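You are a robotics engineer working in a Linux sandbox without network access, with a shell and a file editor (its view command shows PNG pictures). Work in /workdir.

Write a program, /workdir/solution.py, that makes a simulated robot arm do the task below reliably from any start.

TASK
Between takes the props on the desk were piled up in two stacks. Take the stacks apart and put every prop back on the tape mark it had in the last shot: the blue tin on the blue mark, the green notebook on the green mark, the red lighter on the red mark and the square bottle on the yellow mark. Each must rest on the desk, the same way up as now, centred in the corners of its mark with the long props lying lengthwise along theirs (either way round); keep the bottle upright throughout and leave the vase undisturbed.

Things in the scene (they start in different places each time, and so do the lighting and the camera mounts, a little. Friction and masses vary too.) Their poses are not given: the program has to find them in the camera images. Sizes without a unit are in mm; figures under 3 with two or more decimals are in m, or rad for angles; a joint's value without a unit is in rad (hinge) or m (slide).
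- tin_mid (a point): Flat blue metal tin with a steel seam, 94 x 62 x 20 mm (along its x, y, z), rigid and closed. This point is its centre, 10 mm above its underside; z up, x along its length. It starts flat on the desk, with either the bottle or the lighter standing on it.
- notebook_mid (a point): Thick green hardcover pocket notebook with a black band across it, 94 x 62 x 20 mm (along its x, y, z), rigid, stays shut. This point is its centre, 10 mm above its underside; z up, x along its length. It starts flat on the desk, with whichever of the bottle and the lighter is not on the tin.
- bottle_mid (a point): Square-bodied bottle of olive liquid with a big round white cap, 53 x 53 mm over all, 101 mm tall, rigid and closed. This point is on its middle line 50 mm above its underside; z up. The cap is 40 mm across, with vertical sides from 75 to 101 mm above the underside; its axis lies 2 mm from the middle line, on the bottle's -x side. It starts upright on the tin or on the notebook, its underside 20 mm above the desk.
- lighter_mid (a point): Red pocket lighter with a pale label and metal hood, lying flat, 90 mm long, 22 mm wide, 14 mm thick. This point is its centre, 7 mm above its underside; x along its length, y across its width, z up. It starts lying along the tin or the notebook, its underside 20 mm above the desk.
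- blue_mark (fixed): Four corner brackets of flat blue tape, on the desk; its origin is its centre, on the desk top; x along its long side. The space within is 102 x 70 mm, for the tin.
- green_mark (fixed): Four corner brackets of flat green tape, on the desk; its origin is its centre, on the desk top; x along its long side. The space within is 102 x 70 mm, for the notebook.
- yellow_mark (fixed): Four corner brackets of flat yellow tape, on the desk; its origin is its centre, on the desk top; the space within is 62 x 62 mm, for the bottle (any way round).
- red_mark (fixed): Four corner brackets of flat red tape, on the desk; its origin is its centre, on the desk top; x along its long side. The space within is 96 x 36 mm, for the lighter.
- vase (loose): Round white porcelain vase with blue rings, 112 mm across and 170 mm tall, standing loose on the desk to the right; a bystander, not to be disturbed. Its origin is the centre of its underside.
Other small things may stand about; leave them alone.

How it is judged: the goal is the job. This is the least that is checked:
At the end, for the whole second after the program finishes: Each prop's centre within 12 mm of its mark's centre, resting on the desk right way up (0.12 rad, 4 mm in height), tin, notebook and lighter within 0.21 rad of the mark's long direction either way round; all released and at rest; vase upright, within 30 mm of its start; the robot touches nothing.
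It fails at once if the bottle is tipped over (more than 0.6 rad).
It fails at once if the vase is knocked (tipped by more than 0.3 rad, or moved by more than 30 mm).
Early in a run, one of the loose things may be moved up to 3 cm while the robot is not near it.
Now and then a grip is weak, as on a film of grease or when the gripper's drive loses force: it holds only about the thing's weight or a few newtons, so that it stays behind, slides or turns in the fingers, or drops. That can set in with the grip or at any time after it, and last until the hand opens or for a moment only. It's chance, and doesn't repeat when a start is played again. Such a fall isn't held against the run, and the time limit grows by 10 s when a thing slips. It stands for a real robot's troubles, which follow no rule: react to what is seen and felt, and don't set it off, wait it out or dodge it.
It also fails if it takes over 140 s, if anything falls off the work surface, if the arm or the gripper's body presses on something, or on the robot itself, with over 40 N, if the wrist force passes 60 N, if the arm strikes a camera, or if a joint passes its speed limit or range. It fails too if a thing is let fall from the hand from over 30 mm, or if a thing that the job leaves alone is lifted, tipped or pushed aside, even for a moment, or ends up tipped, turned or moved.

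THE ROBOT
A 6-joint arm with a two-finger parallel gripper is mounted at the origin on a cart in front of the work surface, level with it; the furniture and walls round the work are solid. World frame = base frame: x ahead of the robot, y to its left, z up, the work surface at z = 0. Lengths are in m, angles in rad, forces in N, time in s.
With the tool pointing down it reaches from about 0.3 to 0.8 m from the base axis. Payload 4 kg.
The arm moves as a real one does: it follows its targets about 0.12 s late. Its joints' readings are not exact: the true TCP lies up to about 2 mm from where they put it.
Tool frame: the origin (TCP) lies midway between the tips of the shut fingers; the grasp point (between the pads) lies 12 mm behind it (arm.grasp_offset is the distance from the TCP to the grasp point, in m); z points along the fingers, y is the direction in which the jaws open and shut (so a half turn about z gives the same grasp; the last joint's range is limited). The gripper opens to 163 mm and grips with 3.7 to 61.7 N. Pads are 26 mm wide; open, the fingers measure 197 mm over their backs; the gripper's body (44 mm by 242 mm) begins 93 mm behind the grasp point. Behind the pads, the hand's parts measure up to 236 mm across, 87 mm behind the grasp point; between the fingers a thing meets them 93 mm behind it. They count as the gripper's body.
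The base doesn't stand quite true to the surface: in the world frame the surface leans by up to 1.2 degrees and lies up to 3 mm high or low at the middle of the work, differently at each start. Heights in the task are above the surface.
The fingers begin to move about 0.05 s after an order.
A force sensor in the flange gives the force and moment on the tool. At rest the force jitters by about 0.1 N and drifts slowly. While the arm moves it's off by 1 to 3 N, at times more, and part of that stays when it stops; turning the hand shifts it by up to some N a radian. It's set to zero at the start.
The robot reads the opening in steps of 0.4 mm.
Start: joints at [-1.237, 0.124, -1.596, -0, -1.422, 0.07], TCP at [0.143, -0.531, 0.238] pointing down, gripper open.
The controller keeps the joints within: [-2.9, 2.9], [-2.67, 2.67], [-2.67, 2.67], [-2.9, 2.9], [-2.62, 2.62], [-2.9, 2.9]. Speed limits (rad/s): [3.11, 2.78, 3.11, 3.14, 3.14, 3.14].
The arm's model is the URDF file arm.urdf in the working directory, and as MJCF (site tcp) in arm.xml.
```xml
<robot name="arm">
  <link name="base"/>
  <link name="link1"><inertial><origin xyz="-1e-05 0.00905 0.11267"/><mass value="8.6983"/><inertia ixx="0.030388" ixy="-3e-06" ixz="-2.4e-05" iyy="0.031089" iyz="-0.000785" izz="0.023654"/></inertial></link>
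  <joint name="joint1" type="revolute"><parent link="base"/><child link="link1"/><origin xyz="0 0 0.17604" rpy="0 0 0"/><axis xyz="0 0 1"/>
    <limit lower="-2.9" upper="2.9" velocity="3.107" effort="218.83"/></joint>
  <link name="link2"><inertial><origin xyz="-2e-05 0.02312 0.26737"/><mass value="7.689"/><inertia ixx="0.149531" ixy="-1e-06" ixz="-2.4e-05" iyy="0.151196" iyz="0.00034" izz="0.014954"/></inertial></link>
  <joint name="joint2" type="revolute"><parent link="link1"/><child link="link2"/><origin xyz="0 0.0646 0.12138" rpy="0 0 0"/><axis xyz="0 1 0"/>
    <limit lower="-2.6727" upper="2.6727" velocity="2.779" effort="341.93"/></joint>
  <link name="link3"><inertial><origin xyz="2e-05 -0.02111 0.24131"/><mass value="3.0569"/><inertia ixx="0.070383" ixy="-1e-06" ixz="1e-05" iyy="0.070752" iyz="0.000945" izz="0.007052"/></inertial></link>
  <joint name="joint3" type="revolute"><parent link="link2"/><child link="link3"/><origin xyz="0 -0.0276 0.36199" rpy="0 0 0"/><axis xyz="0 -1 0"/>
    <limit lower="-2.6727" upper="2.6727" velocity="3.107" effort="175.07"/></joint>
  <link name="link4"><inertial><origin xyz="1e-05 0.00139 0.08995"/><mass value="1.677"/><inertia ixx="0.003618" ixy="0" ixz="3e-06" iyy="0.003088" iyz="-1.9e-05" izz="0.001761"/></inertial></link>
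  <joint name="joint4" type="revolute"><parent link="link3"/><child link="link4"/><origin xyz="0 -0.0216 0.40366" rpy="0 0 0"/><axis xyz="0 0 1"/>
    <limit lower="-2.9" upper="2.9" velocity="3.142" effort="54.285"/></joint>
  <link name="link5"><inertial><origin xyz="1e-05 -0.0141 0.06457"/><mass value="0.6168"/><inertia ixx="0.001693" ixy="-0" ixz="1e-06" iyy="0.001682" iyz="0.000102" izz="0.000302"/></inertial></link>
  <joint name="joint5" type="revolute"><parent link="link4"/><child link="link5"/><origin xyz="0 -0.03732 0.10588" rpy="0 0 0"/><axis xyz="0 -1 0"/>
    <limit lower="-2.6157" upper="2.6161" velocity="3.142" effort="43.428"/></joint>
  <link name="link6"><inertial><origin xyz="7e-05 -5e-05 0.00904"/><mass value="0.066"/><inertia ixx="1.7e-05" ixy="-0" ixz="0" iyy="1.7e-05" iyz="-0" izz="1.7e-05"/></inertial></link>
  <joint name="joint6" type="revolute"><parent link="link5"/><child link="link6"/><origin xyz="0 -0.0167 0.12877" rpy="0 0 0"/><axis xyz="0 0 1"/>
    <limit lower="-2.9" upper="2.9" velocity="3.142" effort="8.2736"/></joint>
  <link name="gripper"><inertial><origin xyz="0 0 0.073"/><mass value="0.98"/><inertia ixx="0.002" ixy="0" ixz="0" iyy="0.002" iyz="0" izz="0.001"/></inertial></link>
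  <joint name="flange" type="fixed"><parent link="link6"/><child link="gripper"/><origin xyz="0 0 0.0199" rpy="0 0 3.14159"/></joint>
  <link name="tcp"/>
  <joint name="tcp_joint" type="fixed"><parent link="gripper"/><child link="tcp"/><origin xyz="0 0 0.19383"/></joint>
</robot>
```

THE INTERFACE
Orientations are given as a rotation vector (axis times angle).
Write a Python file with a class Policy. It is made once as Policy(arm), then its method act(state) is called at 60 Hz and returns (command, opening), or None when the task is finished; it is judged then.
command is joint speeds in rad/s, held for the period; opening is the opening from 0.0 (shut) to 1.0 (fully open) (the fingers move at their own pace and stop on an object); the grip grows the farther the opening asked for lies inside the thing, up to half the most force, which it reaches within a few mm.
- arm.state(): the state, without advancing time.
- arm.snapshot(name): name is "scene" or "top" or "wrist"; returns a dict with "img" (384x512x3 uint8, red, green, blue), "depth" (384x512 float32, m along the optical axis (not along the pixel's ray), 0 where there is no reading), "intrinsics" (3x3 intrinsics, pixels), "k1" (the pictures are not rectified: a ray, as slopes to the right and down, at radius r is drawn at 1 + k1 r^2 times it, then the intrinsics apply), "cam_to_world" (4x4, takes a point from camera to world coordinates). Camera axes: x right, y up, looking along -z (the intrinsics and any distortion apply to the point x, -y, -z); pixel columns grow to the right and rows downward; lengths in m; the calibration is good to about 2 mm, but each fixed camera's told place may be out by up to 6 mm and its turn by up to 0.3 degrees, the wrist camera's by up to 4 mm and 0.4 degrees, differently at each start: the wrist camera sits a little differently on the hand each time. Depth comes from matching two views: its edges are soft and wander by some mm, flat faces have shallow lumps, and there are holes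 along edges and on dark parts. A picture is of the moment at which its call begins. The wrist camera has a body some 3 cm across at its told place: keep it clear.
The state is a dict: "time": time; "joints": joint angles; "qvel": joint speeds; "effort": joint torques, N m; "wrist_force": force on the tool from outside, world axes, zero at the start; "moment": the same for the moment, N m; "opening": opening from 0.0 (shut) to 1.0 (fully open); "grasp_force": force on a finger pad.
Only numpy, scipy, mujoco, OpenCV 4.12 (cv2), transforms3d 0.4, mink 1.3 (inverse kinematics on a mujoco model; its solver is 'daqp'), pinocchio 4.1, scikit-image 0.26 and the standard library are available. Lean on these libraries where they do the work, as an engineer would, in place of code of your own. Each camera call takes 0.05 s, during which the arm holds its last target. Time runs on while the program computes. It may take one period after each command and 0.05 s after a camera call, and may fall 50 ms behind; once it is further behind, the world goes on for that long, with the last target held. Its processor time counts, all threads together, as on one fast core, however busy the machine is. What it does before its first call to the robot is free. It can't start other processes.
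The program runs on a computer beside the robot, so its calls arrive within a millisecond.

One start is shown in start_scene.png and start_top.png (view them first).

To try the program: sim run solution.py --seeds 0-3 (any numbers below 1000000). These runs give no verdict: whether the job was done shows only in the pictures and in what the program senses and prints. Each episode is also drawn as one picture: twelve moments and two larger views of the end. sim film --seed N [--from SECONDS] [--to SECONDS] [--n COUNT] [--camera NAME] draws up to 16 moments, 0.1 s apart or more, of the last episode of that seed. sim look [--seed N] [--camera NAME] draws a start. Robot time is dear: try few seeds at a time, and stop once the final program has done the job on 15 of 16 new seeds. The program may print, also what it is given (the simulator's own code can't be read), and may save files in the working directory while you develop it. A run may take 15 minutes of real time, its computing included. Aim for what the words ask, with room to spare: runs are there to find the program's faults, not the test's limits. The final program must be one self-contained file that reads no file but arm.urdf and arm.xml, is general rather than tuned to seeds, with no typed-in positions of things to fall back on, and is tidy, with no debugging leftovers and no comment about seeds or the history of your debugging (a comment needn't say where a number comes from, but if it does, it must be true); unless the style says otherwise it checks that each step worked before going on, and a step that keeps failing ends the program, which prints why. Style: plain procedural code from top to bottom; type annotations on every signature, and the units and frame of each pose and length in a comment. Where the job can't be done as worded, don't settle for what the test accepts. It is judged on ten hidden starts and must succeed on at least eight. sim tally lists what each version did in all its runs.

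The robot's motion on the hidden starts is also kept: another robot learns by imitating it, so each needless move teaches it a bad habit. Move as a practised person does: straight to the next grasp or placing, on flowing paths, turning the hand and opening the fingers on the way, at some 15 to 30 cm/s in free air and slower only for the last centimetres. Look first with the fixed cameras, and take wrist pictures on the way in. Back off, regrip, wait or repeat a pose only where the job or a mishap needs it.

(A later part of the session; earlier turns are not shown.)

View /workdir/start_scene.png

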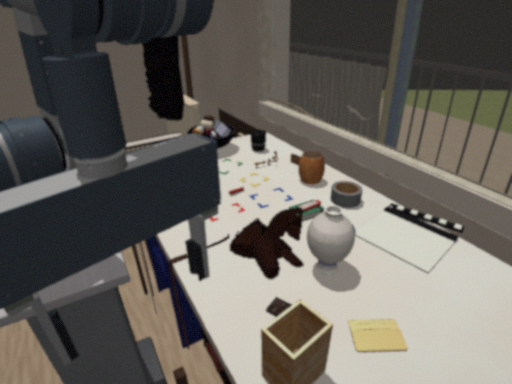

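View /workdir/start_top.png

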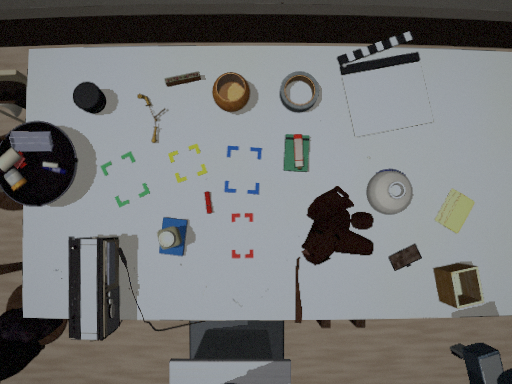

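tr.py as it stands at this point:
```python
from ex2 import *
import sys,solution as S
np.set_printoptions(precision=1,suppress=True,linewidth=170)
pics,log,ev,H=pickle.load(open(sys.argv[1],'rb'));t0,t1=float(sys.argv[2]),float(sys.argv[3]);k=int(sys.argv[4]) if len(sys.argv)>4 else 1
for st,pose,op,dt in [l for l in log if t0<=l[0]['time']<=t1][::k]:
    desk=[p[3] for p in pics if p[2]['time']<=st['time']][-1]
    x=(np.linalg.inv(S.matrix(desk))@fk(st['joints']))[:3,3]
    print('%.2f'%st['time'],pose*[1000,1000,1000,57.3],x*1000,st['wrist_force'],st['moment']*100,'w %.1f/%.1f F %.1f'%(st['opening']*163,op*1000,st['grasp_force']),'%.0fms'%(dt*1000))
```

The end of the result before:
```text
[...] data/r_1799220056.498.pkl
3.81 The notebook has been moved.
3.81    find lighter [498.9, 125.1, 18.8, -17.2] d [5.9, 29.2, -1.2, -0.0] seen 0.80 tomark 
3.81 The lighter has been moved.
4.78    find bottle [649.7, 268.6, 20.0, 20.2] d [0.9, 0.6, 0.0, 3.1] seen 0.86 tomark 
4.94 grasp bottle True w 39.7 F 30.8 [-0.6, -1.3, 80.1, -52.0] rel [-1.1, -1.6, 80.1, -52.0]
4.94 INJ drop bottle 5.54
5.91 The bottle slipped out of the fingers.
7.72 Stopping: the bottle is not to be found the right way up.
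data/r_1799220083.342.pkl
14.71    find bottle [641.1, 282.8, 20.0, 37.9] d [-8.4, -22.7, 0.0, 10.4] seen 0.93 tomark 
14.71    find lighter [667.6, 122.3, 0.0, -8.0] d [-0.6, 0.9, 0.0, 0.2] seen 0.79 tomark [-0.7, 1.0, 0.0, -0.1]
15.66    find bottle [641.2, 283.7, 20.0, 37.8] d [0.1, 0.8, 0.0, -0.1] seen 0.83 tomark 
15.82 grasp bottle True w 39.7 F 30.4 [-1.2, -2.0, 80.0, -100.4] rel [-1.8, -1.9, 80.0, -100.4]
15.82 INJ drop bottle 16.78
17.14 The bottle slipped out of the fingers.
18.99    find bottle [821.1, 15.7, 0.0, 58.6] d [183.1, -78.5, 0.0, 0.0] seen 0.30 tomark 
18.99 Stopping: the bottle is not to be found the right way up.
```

```bash
cd /workdir && python tr.py data/r_1799220083.342.pkl 16.6 17.4; echo; python tr.py data/r_1799220056.470.pkl 4.4 5.1; sim film --seed 35 --from 16.7 --to 17.8 --n 12 --camera wrist
```

```text
16.61 [639.  162.9 131.8 -49.6] [641.8 198.7 138.4] [ 2.1  0.9 -0.5] [ 1.6 -4.2  2.2] w 39.7/24.0 F 30.4 1ms
16.62 [638.9 158.4 131.5 -49.2] [641.6 194.2 138. ] [ 1.4  0.3 -0.7] [ 0.1 -1.4  1.5] w 39.7/24.0 F 30.4 1ms
16.64 [638.8 154.  131.2 -48.7] [641.5 189.7 137.6] [ 0.9  1.1 -1. ] [ 3.2 -2.1  1.4] w 39.7/24.0 F 30.4 1ms
16.66 [638.7 149.6 130.9 -48.2] [641.4 185.3 137.3] [ 1.4  1.4 -2.3] [ 5.4 -1.2  1. ] w 39.7/24.0 F 30.4 1ms
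16.68 [638.6 145.1 130.7 -47.7] [641.3 180.8 137. ] [ 0.9  1.9 -0.3] [ 0.7 -2.4  0.1] w 39.7/24.0 F 30.4 0ms
16.69 [638.5 140.7 130.4 -47.2] [641.2 176.3 136.7] [ 0.7  3.2 -0.5] [ 5.3 -2.8  1.5] w 39.7/24.0 F 30.4 1ms
16.71 [638.4 136.3 130.1 -46.8] [641.1 171.9 136.4] [1.8 1.4 0.1] [ 1.5 -5.5  2.5] w 39.7/24.0 F 30.4 0ms
16.73 [638.3 131.8 129.8 -46.3] [641.1 167.5 136.1] [0.6 1.5 0.6] [ 4.4 -3.1  2. ] w 39.7/24.0 F 30.4 0ms
16.74 [638.2 127.4 129.5 -45.8] [641.  163.  135.9] [-0.8 -0.   0.9] [ 1.2 -1.2  1.3] w 39.7/24.0 F 30.4 1ms
16.76 [638.1 123.  129.2 -45.3] [640.9 158.6 135.6] [-0.1  0.2  0.2] [ 4.6 -5.1  3. ] w 39.7/24.0 F 30.4 0ms
16.77 [638.  118.5 128.9 -44.8] [640.9 154.1 135.3] [ 0.4 -0.4  0.1] [ 0.8 -3.2  1.6] w 39.7/24.0 F 30.4 1ms
16.79 [637.9 114.1 128.7 -44.4] [640.8 149.7 135.1] [2.1 0.1 0.1] [ 2.2 -4.2  2. ] w 39.7/24.0 F 30.4 0ms
16.81 [637.8 109.7 128.4 -43.9] [640.7 145.3 134.8] [1.1 0.5 0.1] [ 1.5 -4.   2. ] w 39.7/24.0 F 30.4 0ms
16.82 [637.7 105.2 128.1 -43.4] [640.6 140.8 134.5] [ 1.4  1.2 -0.5] [ 4.  -4.3  1. ] w 39.7/24.0 F 30.4 0ms
16.84 [637.6 100.8 127.8 -42.9] [640.5 136.4 134.3] [ 1.3  0.1 -1.1] [ 2.4 -4.   1.5] w 39.7/24.0 F 30.4 0ms
16.86 [637.5  96.4 127.5 -42.4] [640.4 132.  134. ] [ 1.8  0.1 -0.7] [ 3.2 -3.   2.5] w 40.4/24.0 F 0.0 0ms
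16.88 [637.4  91.9 127.2 -41.9] [640.4 127.5 133.7] [ 1.3  0.3 -0.6] [ 2.4 -4.9  2. ] w 41.5/24.0 F 0.0 0ms
16.89 [637.3  87.5 126.9 -41.5] [640.3 123.1 133.5] [2.1 0.  0.3] [ 1.7 -5.3  2.2] w 42.2/24.0 F 0.0 2ms
16.91 [637.2  83.1 126.7 -41. ] [640.2 118.7 133.2] [ 2.1  0.2 -0.7] [ 2.9 -5.   1.7] w 42.5/24.0 F 0.0 1ms
16.93 [637.1  78.6 126.4 -40.5] [640.1 114.2 132.9] [1.5 1.2 0.2] [ 3.4 -4.6  2.3] w 42.9/24.0 F 0.0 0ms
16.94 [637.   74.2 126.1 -40. ] [640.  109.8 132.7] [0.8 0.6 0.6] [ 4.7 -3.4  1.9] w 43.2/24.0 F 0.0 0ms
16.96 [636.9  69.8 125.8 -39.5] [639.9 105.4 132.4] [0.8 0.8 0.7] [ 3.5 -6.2  3.6] w 42.5/24.0 F 0.0 0ms
16.98 [636.8  65.3 125.5 -39.1] [639.9 100.9 132.1] [ 0.9  1.8 -0.1] [ 4.5 -6.2  3.3] w 41.1/24.0 F 0.0 0ms
16.99 [636.7  60.9 125.2 -38.6] [639.8  96.5 131.8] [ 1.2  1.1 -2.6] [ 3.4 -2.7  1.5] w 39.3/24.0 F 0.0 0ms
17.01 [636.6  57.  125.  -38.2] [639.7  92.  131.6] [ 3.   0.9 -1.2] [ 3.6 -7.8  3.8] w 36.9/24.0 F 0.0 0ms
17.02 [636.5  53.7 124.8 -37.8] [639.6  87.6 131.3] [ 1.7  1.7 -0.8] [ 4.1 -5.3  2.5] w 34.4/24.0 F 0.0 0ms
17.04 [636.4  50.9 124.6 -37.5] [639.5  83.2 131. ] [1.1 1.4 0.5] [ 1.2 -2.   1. ] w 31.6/24.0 F 0.0 0ms
17.06 [636.4  48.7 124.4 -37.3] [639.4  78.8 130.7] [ 2.1  1.6 -0.6] [ 3.3 -5.   2.3] w 29.2/24.0 F 0.0 0ms
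17.07 [636.3  47.  124.3 -37.1] [639.3  74.4 130.4] [1.2 0.6 0.4] [ 1.7 -4.6  2.2] w 27.8/24.0 F 0.0 0ms
17.09 [636.3  45.9 124.3 -37. ] [639.2  70.2 130.1] [1.3 0.  1.2] [-3.4 -7.8  3.1] w 26.7/24.0 F 0.0 1ms
17.11 [636.3  45.4 124.2 -36.9] [639.   66.1 129.9] [ 0.9 -0.1  0.3] [-4.1 -3.1  2.2] w 26.0/24.0 F 0.0 0ms
17.12 [636.3  45.4 124.2 -36.9] [638.9  62.3 129.6] [ 1.5 -0.4 -0.1] [-5.8 -6.7  3.2] w 25.3/24.0 F 0.0 0ms
17.14 [636.3  45.4 124.2 -36.9] [638.8  58.8 129.4] [ 1.3 -0.2 -0.7] [-6.8 -6.2  3.5] w 24.9/24.0 F 0.0 6ms
17.16 [636.3  45.4 124.3 -36.9] [638.7  55.7 129.2] [ 0.1 -1.2 -0.3] [-10.7  -5.4   3.3] w 24.6/24.0 F 0.0 0ms
17.18 [636.3  45.4 124.5 -36.9] [638.6  53.  129. ] [-0.1 -1.9 -0.1] [-10.3  -4.    2.9] w 24.6/24.0 F 0.0 0ms
17.19 [636.3  45.4 124.8 -36.9] [638.5  50.7 128.8] [ 0.8 -1.1  0.1] [-11.1  -5.9   3.1] w 24.2/24.0 F 0.0 1ms
17.21 [636.3  45.4 125.2 -36.9] [638.4  48.8 128.7] [ 0.8 -0.  -0.5] [-8.6 -6.1  3.4] w 24.2/24.0 F 0.0 0ms
17.23 [636.3  45.4 125.9 -36.9] [638.4  47.4 128.6] [ 0.6 -0.4 -0.7] [-8.9 -4.   2.5] w 24.2/24.0 F 0.0 0ms
17.24 [636.3  45.5 126.6 -36.9] [638.4  46.4 128.5] [ 0.3 -0.9 -0.7] [-8.6 -3.9  2.4] w 24.2/24.0 F 0.0 0ms
17.26 [636.3  45.5 127.6 -36.9] [638.4  45.7 128.5] [ 1.  -0.9 -1.1] [-7.  -4.6  2.3] w 24.2/24.0 F 0.0 0ms
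17.27 [636.3  45.6 128.7 -36.9] [638.4  45.3 128.4] [ 0.8 -0.2 -1. ] [-4.2 -5.2  2.6] w 23.9/24.0 F 0.0 0ms
17.29 [636.3  45.7 130.  -36.9] [638.4  45.1 128.5] [ 1.  -0.2 -1. ] [-2.9 -5.   3.1] w 23.9/24.0 F 0.0 2ms
17.31 [636.3  45.9 131.5 -36.9] [638.4  45.  128.5] [ 1.7  0.4 -0.6] [-0.1 -6.9  3.5] w 23.9/24.0 F 0.0 0ms
17.32 [636.3  46.1 133.1 -36.9] [638.4  45.1 128.6] [ 1.3  1.2 -0.7] [ 7.  -6.8  3.3] w 23.9/24.0 F 0.0 0ms
17.34 [636.3  46.4 134.8 -36.9] [638.4  45.  128.7] [ 1.5  1.3 -0.6] [ 2.5 -7.5  4.5] w 23.9/24.0 F 0.0 1ms
17.36 [636.3  46.8 136.8 -36.9] [638.5  45.1 128.9] [ 1.9  1.  -0.7] [ 4.6 -9.8  3.5] w 23.9/24.0 F 0.0 0ms
17.38 [636.4  47.3 138.8 -36.9] [638.3  45.1 129.2] [ 2.6  1.1 -0.8] [  5.3 -13.6   4.2] w 23.9/24.0 F 0.0 0ms
17.39 [636.4  48.  141.  -36.9] [638.   45.  129.5] [ 2.9  0.9 -0.8] [  4.  -14.1   3.8] w 23.9/71.0 F 0.0 1ms

4.41 [ 649.5 -135.2  135.3  -32.4] [ 680.5 -155.3  137.9] [2.7 0.2 0.3] [ -5.5 -10.9  -1. ] w 39.7/24.0 F 31.2 0ms
4.42 [ 645.6 -132.7  135.   -32.2] [ 677.7 -153.5  139.2] [3.7 0.9 0.6] [-4.8 -9.  -1.8] w 39.7/24.0 F 31.2 0ms
4.44 [ 641.8 -130.2  134.6  -32. ] [ 674.6 -151.5  140.1] [ 5.2  0.5 -0.7] [-5.5 -9.6 -0.9] w 39.7/24.0 F 31.2 0ms
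4.46 [ 637.9 -127.7  134.2  -31.7] [ 671.4 -149.4  140.6] [ 4.7  1.6 -0.9] [ -5.1 -10.   -0.8] w 39.7/24.0 F 31.2 0ms
4.47 [ 634.  -125.2  133.9  -31.5] [ 667.9 -147.2  140.9] [ 4.8  0.9 -0.4] [-2.8 -9.  -1.7] w 39.7/24.0 F 31.2 1ms
4.49 [ 630.2 -122.7  133.5  -31.2] [ 664.2 -144.9  140.9] [ 4.2  1.5 -0.5] [-1.6 -8.4 -1. ] w 39.7/24.0 F 31.2 0ms
4.51 [ 626.3 -120.2  133.2  -31. ] [ 660.2 -142.4  140.8] [ 3.4  1.2 -1.5] [-2.  -6.4 -0.6] w 39.7/24.0 F 31.2 0ms
4.53 [ 622.4 -117.8  132.8  -30.8] [ 656.2 -139.9  140.5] [ 3.2 -0.2 -1.5] [-1.4 -4.7 -1.4] w 39.7/24.0 F 31.2 1ms
4.54 [ 618.6 -115.3  132.4  -30.5] [ 652.  -137.4  140.1] [ 1.8  0.7 -1.7] [ 0.2 -2.9 -1.1] w 39.7/24.0 F 31.2 0ms
4.56 [ 614.7 -112.8  132.1  -30.3] [ 647.8 -134.9  139.7] [ 1.6  0.3 -3. ] [-0.4 -1.5 -1.6] w 39.7/24.0 F 31.2 0ms
4.58 [ 610.9 -110.3  131.7  -30. ] [ 643.5 -132.3  139.3] [ 1.5  1.5 -2.1] [ 0.5 -0.1 -0.7] w 39.7/24.0 F 31.2 0ms
4.59 [ 607.  -107.8  131.3  -29.8] [ 639.3 -129.7  138.8] [ 1.3  1.7 -2. ] [ 1.2 -0.1 -1.5] w 39.7/24.0 F 31.2 0ms
4.61 [ 603.1 -105.3  131.   -29.6] [ 635.2 -127.2  138.4] [ 0.5  0.6 -1.8] [-1.1  0.5 -0.4] w 40.4/24.0 F 0.0 0ms
4.62 [ 599.3 -102.8  130.6  -29.3] [ 631.1 -124.6  138. ] [ 2.3  0.7 -1.5] [ 0.5 -0.6 -1.1] w 41.5/24.0 F 0.0 0ms
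4.64 [ 595.4 -100.3  130.2  -29.1] [ 627.1 -122.   137.7] [ 3.5  0.4 -2.1] [ 0.7 -0.6 -1.6] w 42.2/24.0 F 0.0 0ms
4.66 [591.5 -97.8 129.9 -28.8] [ 623.2 -119.5  137.3] [ 3.6  0.9 -1. ] [ 1.1  0.4 -0.9] w 42.5/24.0 F 0.0 1ms
4.67 [587.7 -95.3 129.5 -28.6] [ 619.3 -117.   137. ] [ 4.7  0.8 -0.9] [ 0.7 -1.2 -0.9] w 42.9/24.0 F 0.0 1ms
4.69 [583.8 -92.9 129.1 -28.4] [ 615.4 -114.4  136.7] [ 3.9  1.7 -1.4] [ 0.8 -0.8 -2. ] w 43.2/24.0 F 0.0 0ms
4.71 [579.9 -90.4 128.8 -28.1] [ 611.6 -111.9  136.3] [ 3.1  2.  -1.6] [ 0.5 -0.7 -1.4] w 43.2/24.0 F 0.0 1ms
4.72 [576.1 -87.9 128.4 -27.9] [ 607.8 -109.4  136. ] [ 2.9  1.3 -1. ] [-0.1 -1.2 -1.1] w 42.5/24.0 F 0.0 0ms
4.74 [572.2 -85.4 128.1 -27.6] [ 603.9 -106.9  135.7] [ 1.9  1.4 -0.9] [ 0.7 -1.4 -0.8] w 41.1/24.0 F 0.0 1ms
4.76 [568.3 -82.9 127.7 -27.4] [ 600.1 -104.4  135.4] [-0.1  0.4  0.1] [ 1.  -0.9 -0.9] w 39.3/24.0 F 0.0 1ms
4.78 [565.  -80.7 127.4 -27.2] [ 596.3 -101.9  135. ] [ 0.4  0.4 -1.2] [ 1.2 -1.7 -1.5] w 36.9/24.0 F 0.0 4ms
4.79 [562.1 -78.8 127.1 -27. ] [592.5 -99.4 134.7] [ 0.8  0.8 -0.1] [ 1.  -1.5 -1.5] w 34.4/24.0 F 0.0 0ms
4.81 [559.6 -77.3 126.9 -26.9] [588.7 -96.9 134.3] [ 1.1  1.6 -0.7] [ 0.4 -1.6 -1.4] w 31.6/24.0 F 0.0 0ms
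4.83 [557.7 -76.  126.7 -26.7] [584.9 -94.4 133.9] [ 1.1  0.9 -1.2] [ 1.5 -1.3 -1. ] w 29.2/24.0 F 0.0 1ms
4.84 [556.3 -75.1 126.6 -26.7] [581.1 -92.  133.5] [ 0.7  1.  -0.5] [ 2.8 -0.1 -1.6] w 27.8/24.0 F 0.0 0ms
4.86 [555.3 -74.5 126.5 -26.6] [577.3 -89.6 133.2] [0.  1.2 1.2] [ 4.7  2.  -1.7] w 26.7/24.0 F 0.0 0ms
4.88 [554.8 -74.2 126.4 -26.6] [573.7 -87.3 132.8] [0.2 0.9 1.8] [ 5.8  3.6 -2.1] w 26.0/24.0 F 0.0 0ms
4.89 [554.8 -74.2 126.4 -26.6] [570.2 -85.1 132.6] [-0.3 -0.1  1.2] [ 5.6  5.9 -1.1] w 25.3/24.0 F 0.0 1ms
4.91 [554.8 -74.2 126.4 -26.6] [567.  -83.1 132.3] [0.4 0.8 0.4] [ 7.4  7.5 -1.6] w 24.9/24.0 F 0.0 4ms
4.92 [554.8 -74.2 126.5 -26.6] [564.2 -81.3 132.2] [0.1 1.7 1.1] [ 8.3 10.5 -1.7] w 24.6/24.0 F 0.0 0ms
4.94 [554.8 -74.2 126.7 -26.6] [561.7 -79.8 132.1] [ 0.1  1.6 -0.6] [ 8.4 11.2 -1.2] w 24.6/24.0 F 0.0 0ms
4.96 [554.8 -74.2 127.  -26.6] [559.6 -78.6 132.2] [ 0.3  1.7 -0.2] [ 8.5 10.9 -2.3] w 24.2/24.0 F 0.0 0ms
4.97 [554.9 -74.2 127.4 -26.6] [558.  -77.6 132.3] [ 0.1  1.7 -0.8] [ 7.9 11.7 -2.1] w 24.2/24.0 F 0.0 0ms
4.99 [554.9 -74.2 128.  -26.6] [556.9 -76.8 132.4] [ 0.4  1.7 -0.4] [ 8.1 11.  -1.3] w 24.2/24.0 F 0.0 0ms
5.01 [555.  -74.3 128.8 -26.6] [556.2 -76.2 132.6] [0.3 1.7 0.4] [ 5.9  9.  -0.9] w 24.2/24.0 F 0.0 0ms
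5.03 [555.  -74.3 129.8 -26.6] [555.8 -75.8 132.7] [0.3 1.1 0.3] [ 6.   8.1 -1.5] w 24.2/24.0 F 0.0 0ms
5.04 [555.1 -74.4 130.9 -26.6] [555.8 -75.6 132.9] [0.7 1.4 0.4] [ 4.5  4.9 -1.4] w 23.9/24.0 F 0.0 0ms
5.06 [555.3 -74.5 132.2 -26.6] [555.9 -75.4 133. ] [1.5 1.  0.4] [ 3.4 -1.  -1.3] w 23.9/24.0 F 0.0 1ms
5.08 [555.5 -74.6 133.6 -26.6] [555.9 -75.4 132.9] [1.6 0.9 0.3] [ 2.5 -1.2 -1.5] w 23.9/24.0 F 0.0 1ms
5.09 [555.7 -74.7 135.2 -26.6] [556.  -75.3 132.8] [ 1.2  1.  -0.4] [ 2.2  1.4 -1.5] w 23.9/24.0 F 0.0 1ms
picture: /workdir/pics/part_1_35.png
```

View /workdir/pics/part_1_35.png

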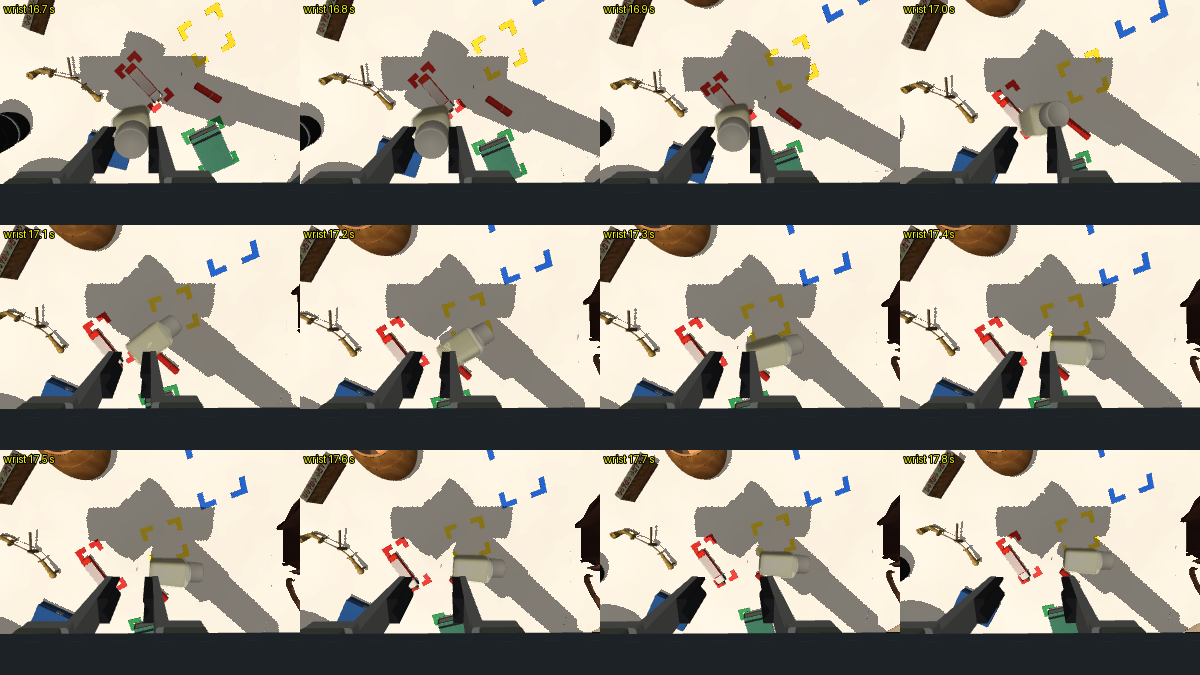

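```bash
cd /workdir && sim film --seed 36 --from 4.5 --to 5.6 --n 12 --camera wrist; sim film --seed 31 --from 5.5 --to 6.6 --n 12 --camera wrist; for f in old/r_*; do python - $f <<'EOF'
import pickle,sys,numpy as np
pics,log,ev,H=pickle.load(open(sys.argv[1],'rb'))
g=[(t,m.split()[1]) for t,m in ev if m.startswith('grasp')]
if any('INJ' in m for t,m in ev): sys.exit()
r=[t for t,m in ev if m.startswith('release') or 'slipped' in m]
for t,n in g:
    e=min([x for x in r if x>t],default=1e9)
    L=[(l[0]['time']-t,l[0]['grasp_force']) for l in log if t<l[0]['time']<e]
    w=[x for x,F in L if F<15]
    if w: print(sys.argv[1][-12:],n,'dur %.1f'%(e-t),'weak %.2f..%.2f'%(w[0],w[-1]),'minF %.1f'%min(F for x,F in L))
for t,m in ev:
    if m.startswith('load'):
        o=eval(m[m.index('] [')+2:m.index('droop')])
        if abs(o[2])>2.5: print('   ',sys.argv[1][-12:],t,m[:110])
EOF
done
```

```text
picture: /workdir/pics/part_2_36.png
picture: /workdir/pics/part_3_31.png
8552.843.pkl lighter dur 1.7 weak 1.55..1.71 minF 11.7
8552.843.pkl bottle dur 2.4 weak 0.56..0.66 minF 7.5
    8552.843.pkl 9.85 load bottle [-1.4, -0.6, 79.4, 40.8] [0.0, 0.0, 6.4, 0.0] droop 0.0005699831382182112 desk [-4.3 -1.3 -7. ]
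8804.852.pkl lighter dur 2.1 weak 1.63..1.75 minF 1.1
8804.852.pkl tin dur 2.4 weak 0.97..1.02 minF 14.1
    8804.852.pkl 14.37 load tin [0.1, -0.0, 4.9, -0.0] [1.3, -0.0, 5.8, 0.0] droop 0.0021352663853538914 desk [0.9 1.9 2.5]
8807.943.pkl lighter dur 1.7 weak 0.85..1.72 minF 4.7
8961.159.pkl lighter dur 2.1 weak 0.18..2.07 minF 4.0
9365.713.pkl tin dur 0.5 weak 0.19..0.49 minF 0.0
9378.117.pkl tin dur 0.5 weak 0.20..0.46 minF 0.0
9425.434.pkl lighter dur 1.9 weak 0.20..1.86 minF 2.9
9448.622.pkl lighter dur 1.9 weak 0.20..1.94 minF 7.2
```

View /workdir/pics/part_2_36.png

View /workdir/pics/part_3_31.png

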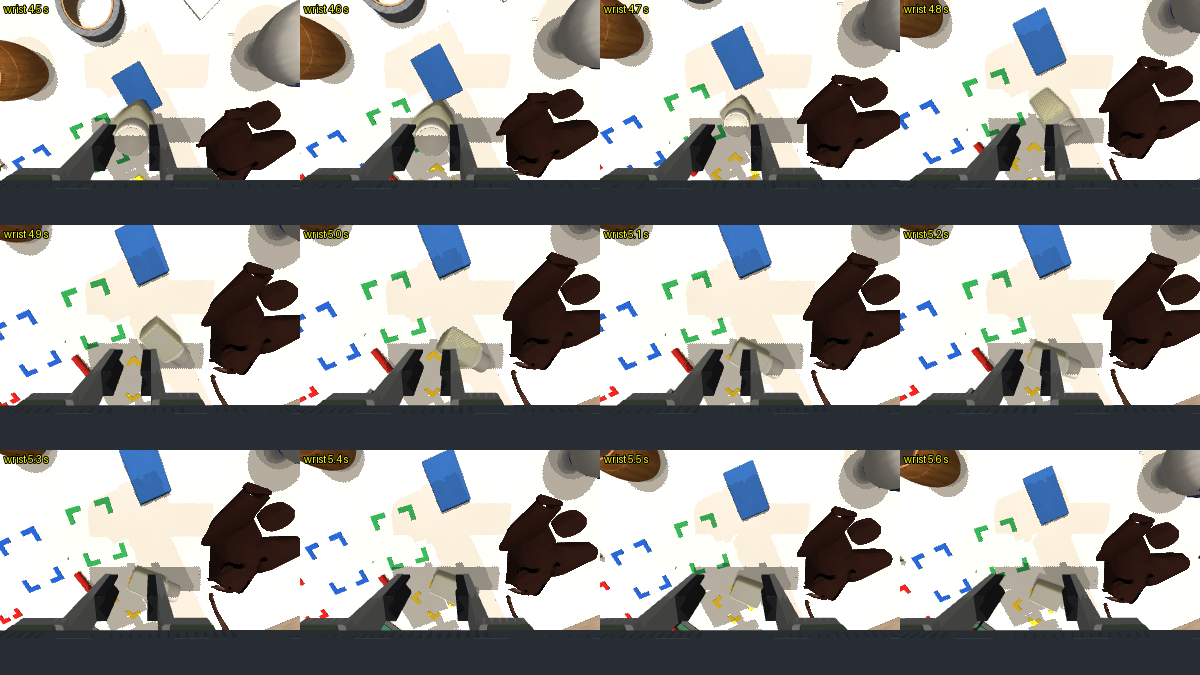

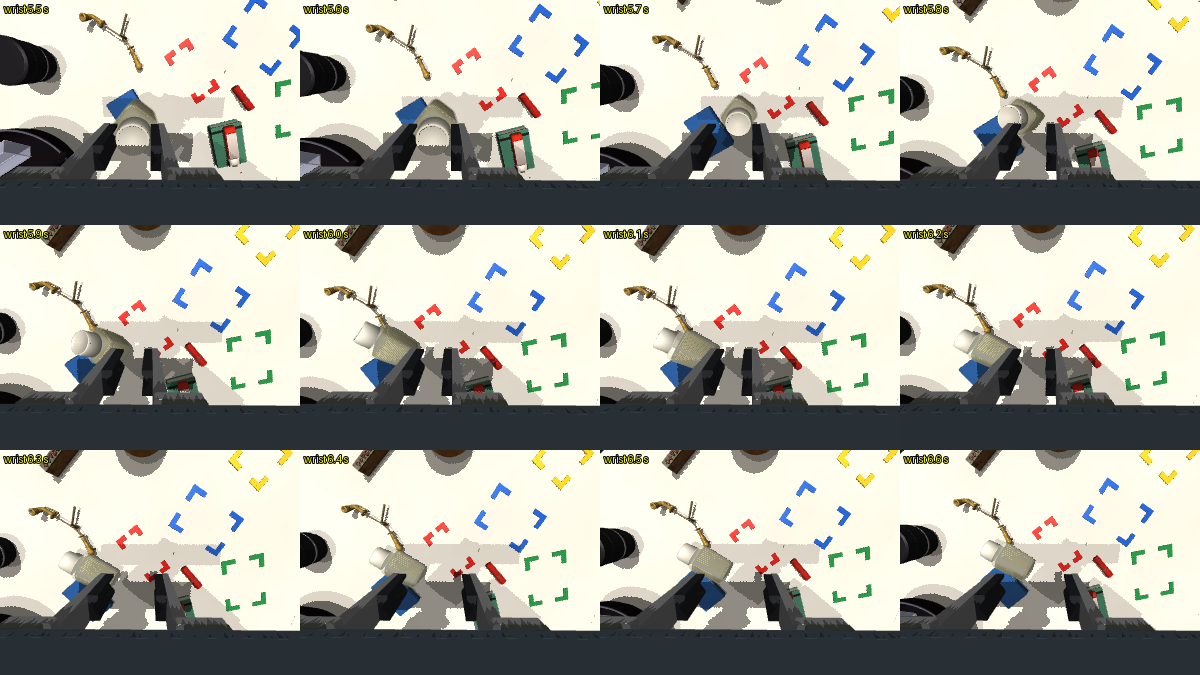

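```bash
cd /workdir && cat > drop.py <<'EOF'
import mujoco,numpy as np
R=np.random.default_rng(0)
def model(inset,sol,mu):
    v=[]
    for z,a in((0,.0262-inset),(.006,.0262),(.065,.0262),(.075,.02),(.101,.018)):
        for k in range(4):
            for t in np.linspace(0,np.pi/2,4)+k*np.pi/2:
                c=(a-.009)*np.sqrt(2)*np.array([np.cos(np.pi/4+k*np.pi/2),np.sin(np.pi/4+k*np.pi/2)])
                v+=[*(c+.009*np.array([np.cos(t),np.sin(t)])),z]
    return mujoco.MjModel.from_xml_string(f'<mujoco><option timestep=".002" cone="elliptic" impratio="10"/><default><geom solref="{sol} 1" friction="{mu} .005 .0001" condim="4"/></default><asset><mesh name="b" vertex="{" ".join(map(str,v))}"/></asset><worldbody><geom type="box" size="1 1 .1" pos="0 0 -.1"/><body><freejoint/><geom type="mesh" mesh="b" mass=".15"/></body></worldbody></mujoco>')
for inset in(.003,.007):
  for sol in(.004,.01):
    ms=[model(inset,sol,mu) for mu in(.4,.7,1)];row=[]
    for h,v in((.055,.28),(.055,.18),(.035,.28),(.035,.18),(.025,.18),(.035,.1),(.035,0)):
        n=0
        for i in range(45):
            m=ms[i%3];d=mujoco.MjData(m);y=R.uniform(0,1.57);d.qpos[:]=[0,0,h+R.uniform(-.003,.003),np.cos(y/2),0,0,np.sin(y/2)];d.qvel[0]=v;d.qvel[3:5]=R.normal(0,.5,2)
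            bad=0
            for _ in range(60):
                mujoco.mj_step(m,d,5);bad|=d.xmat[1,8]<np.cos(.6)
            n+=bad
        row.append(f'{h*1000:.0f}/{v}: {n/45:.2f}')
    print(inset,sol,*row,sep='  ')
EOF
python drop.py
```

```text
0.003  0.004  55/0.28: 0.60  55/0.18: 0.73  35/0.28: 0.51  35/0.18: 0.31  25/0.18: 0.18  35/0.1: 0.20  35/0: 0.16
0.003  0.01  55/0.28: 0.33  55/0.18: 0.40  35/0.28: 0.36  35/0.18: 0.11  25/0.18: 0.04  35/0.1: 0.07  35/0: 0.00
0.007  0.004  55/0.28: 0.78  55/0.18: 0.64  35/0.28: 0.58  35/0.18: 0.47  25/0.18: 0.36  35/0.1: 0.33  35/0: 0.16
0.007  0.01  55/0.28: 0.40  55/0.18: 0.67  35/0.28: 0.38  35/0.18: 0.38  25/0.18: 0.13  35/0.1: 0.11  35/0: 0.09
```

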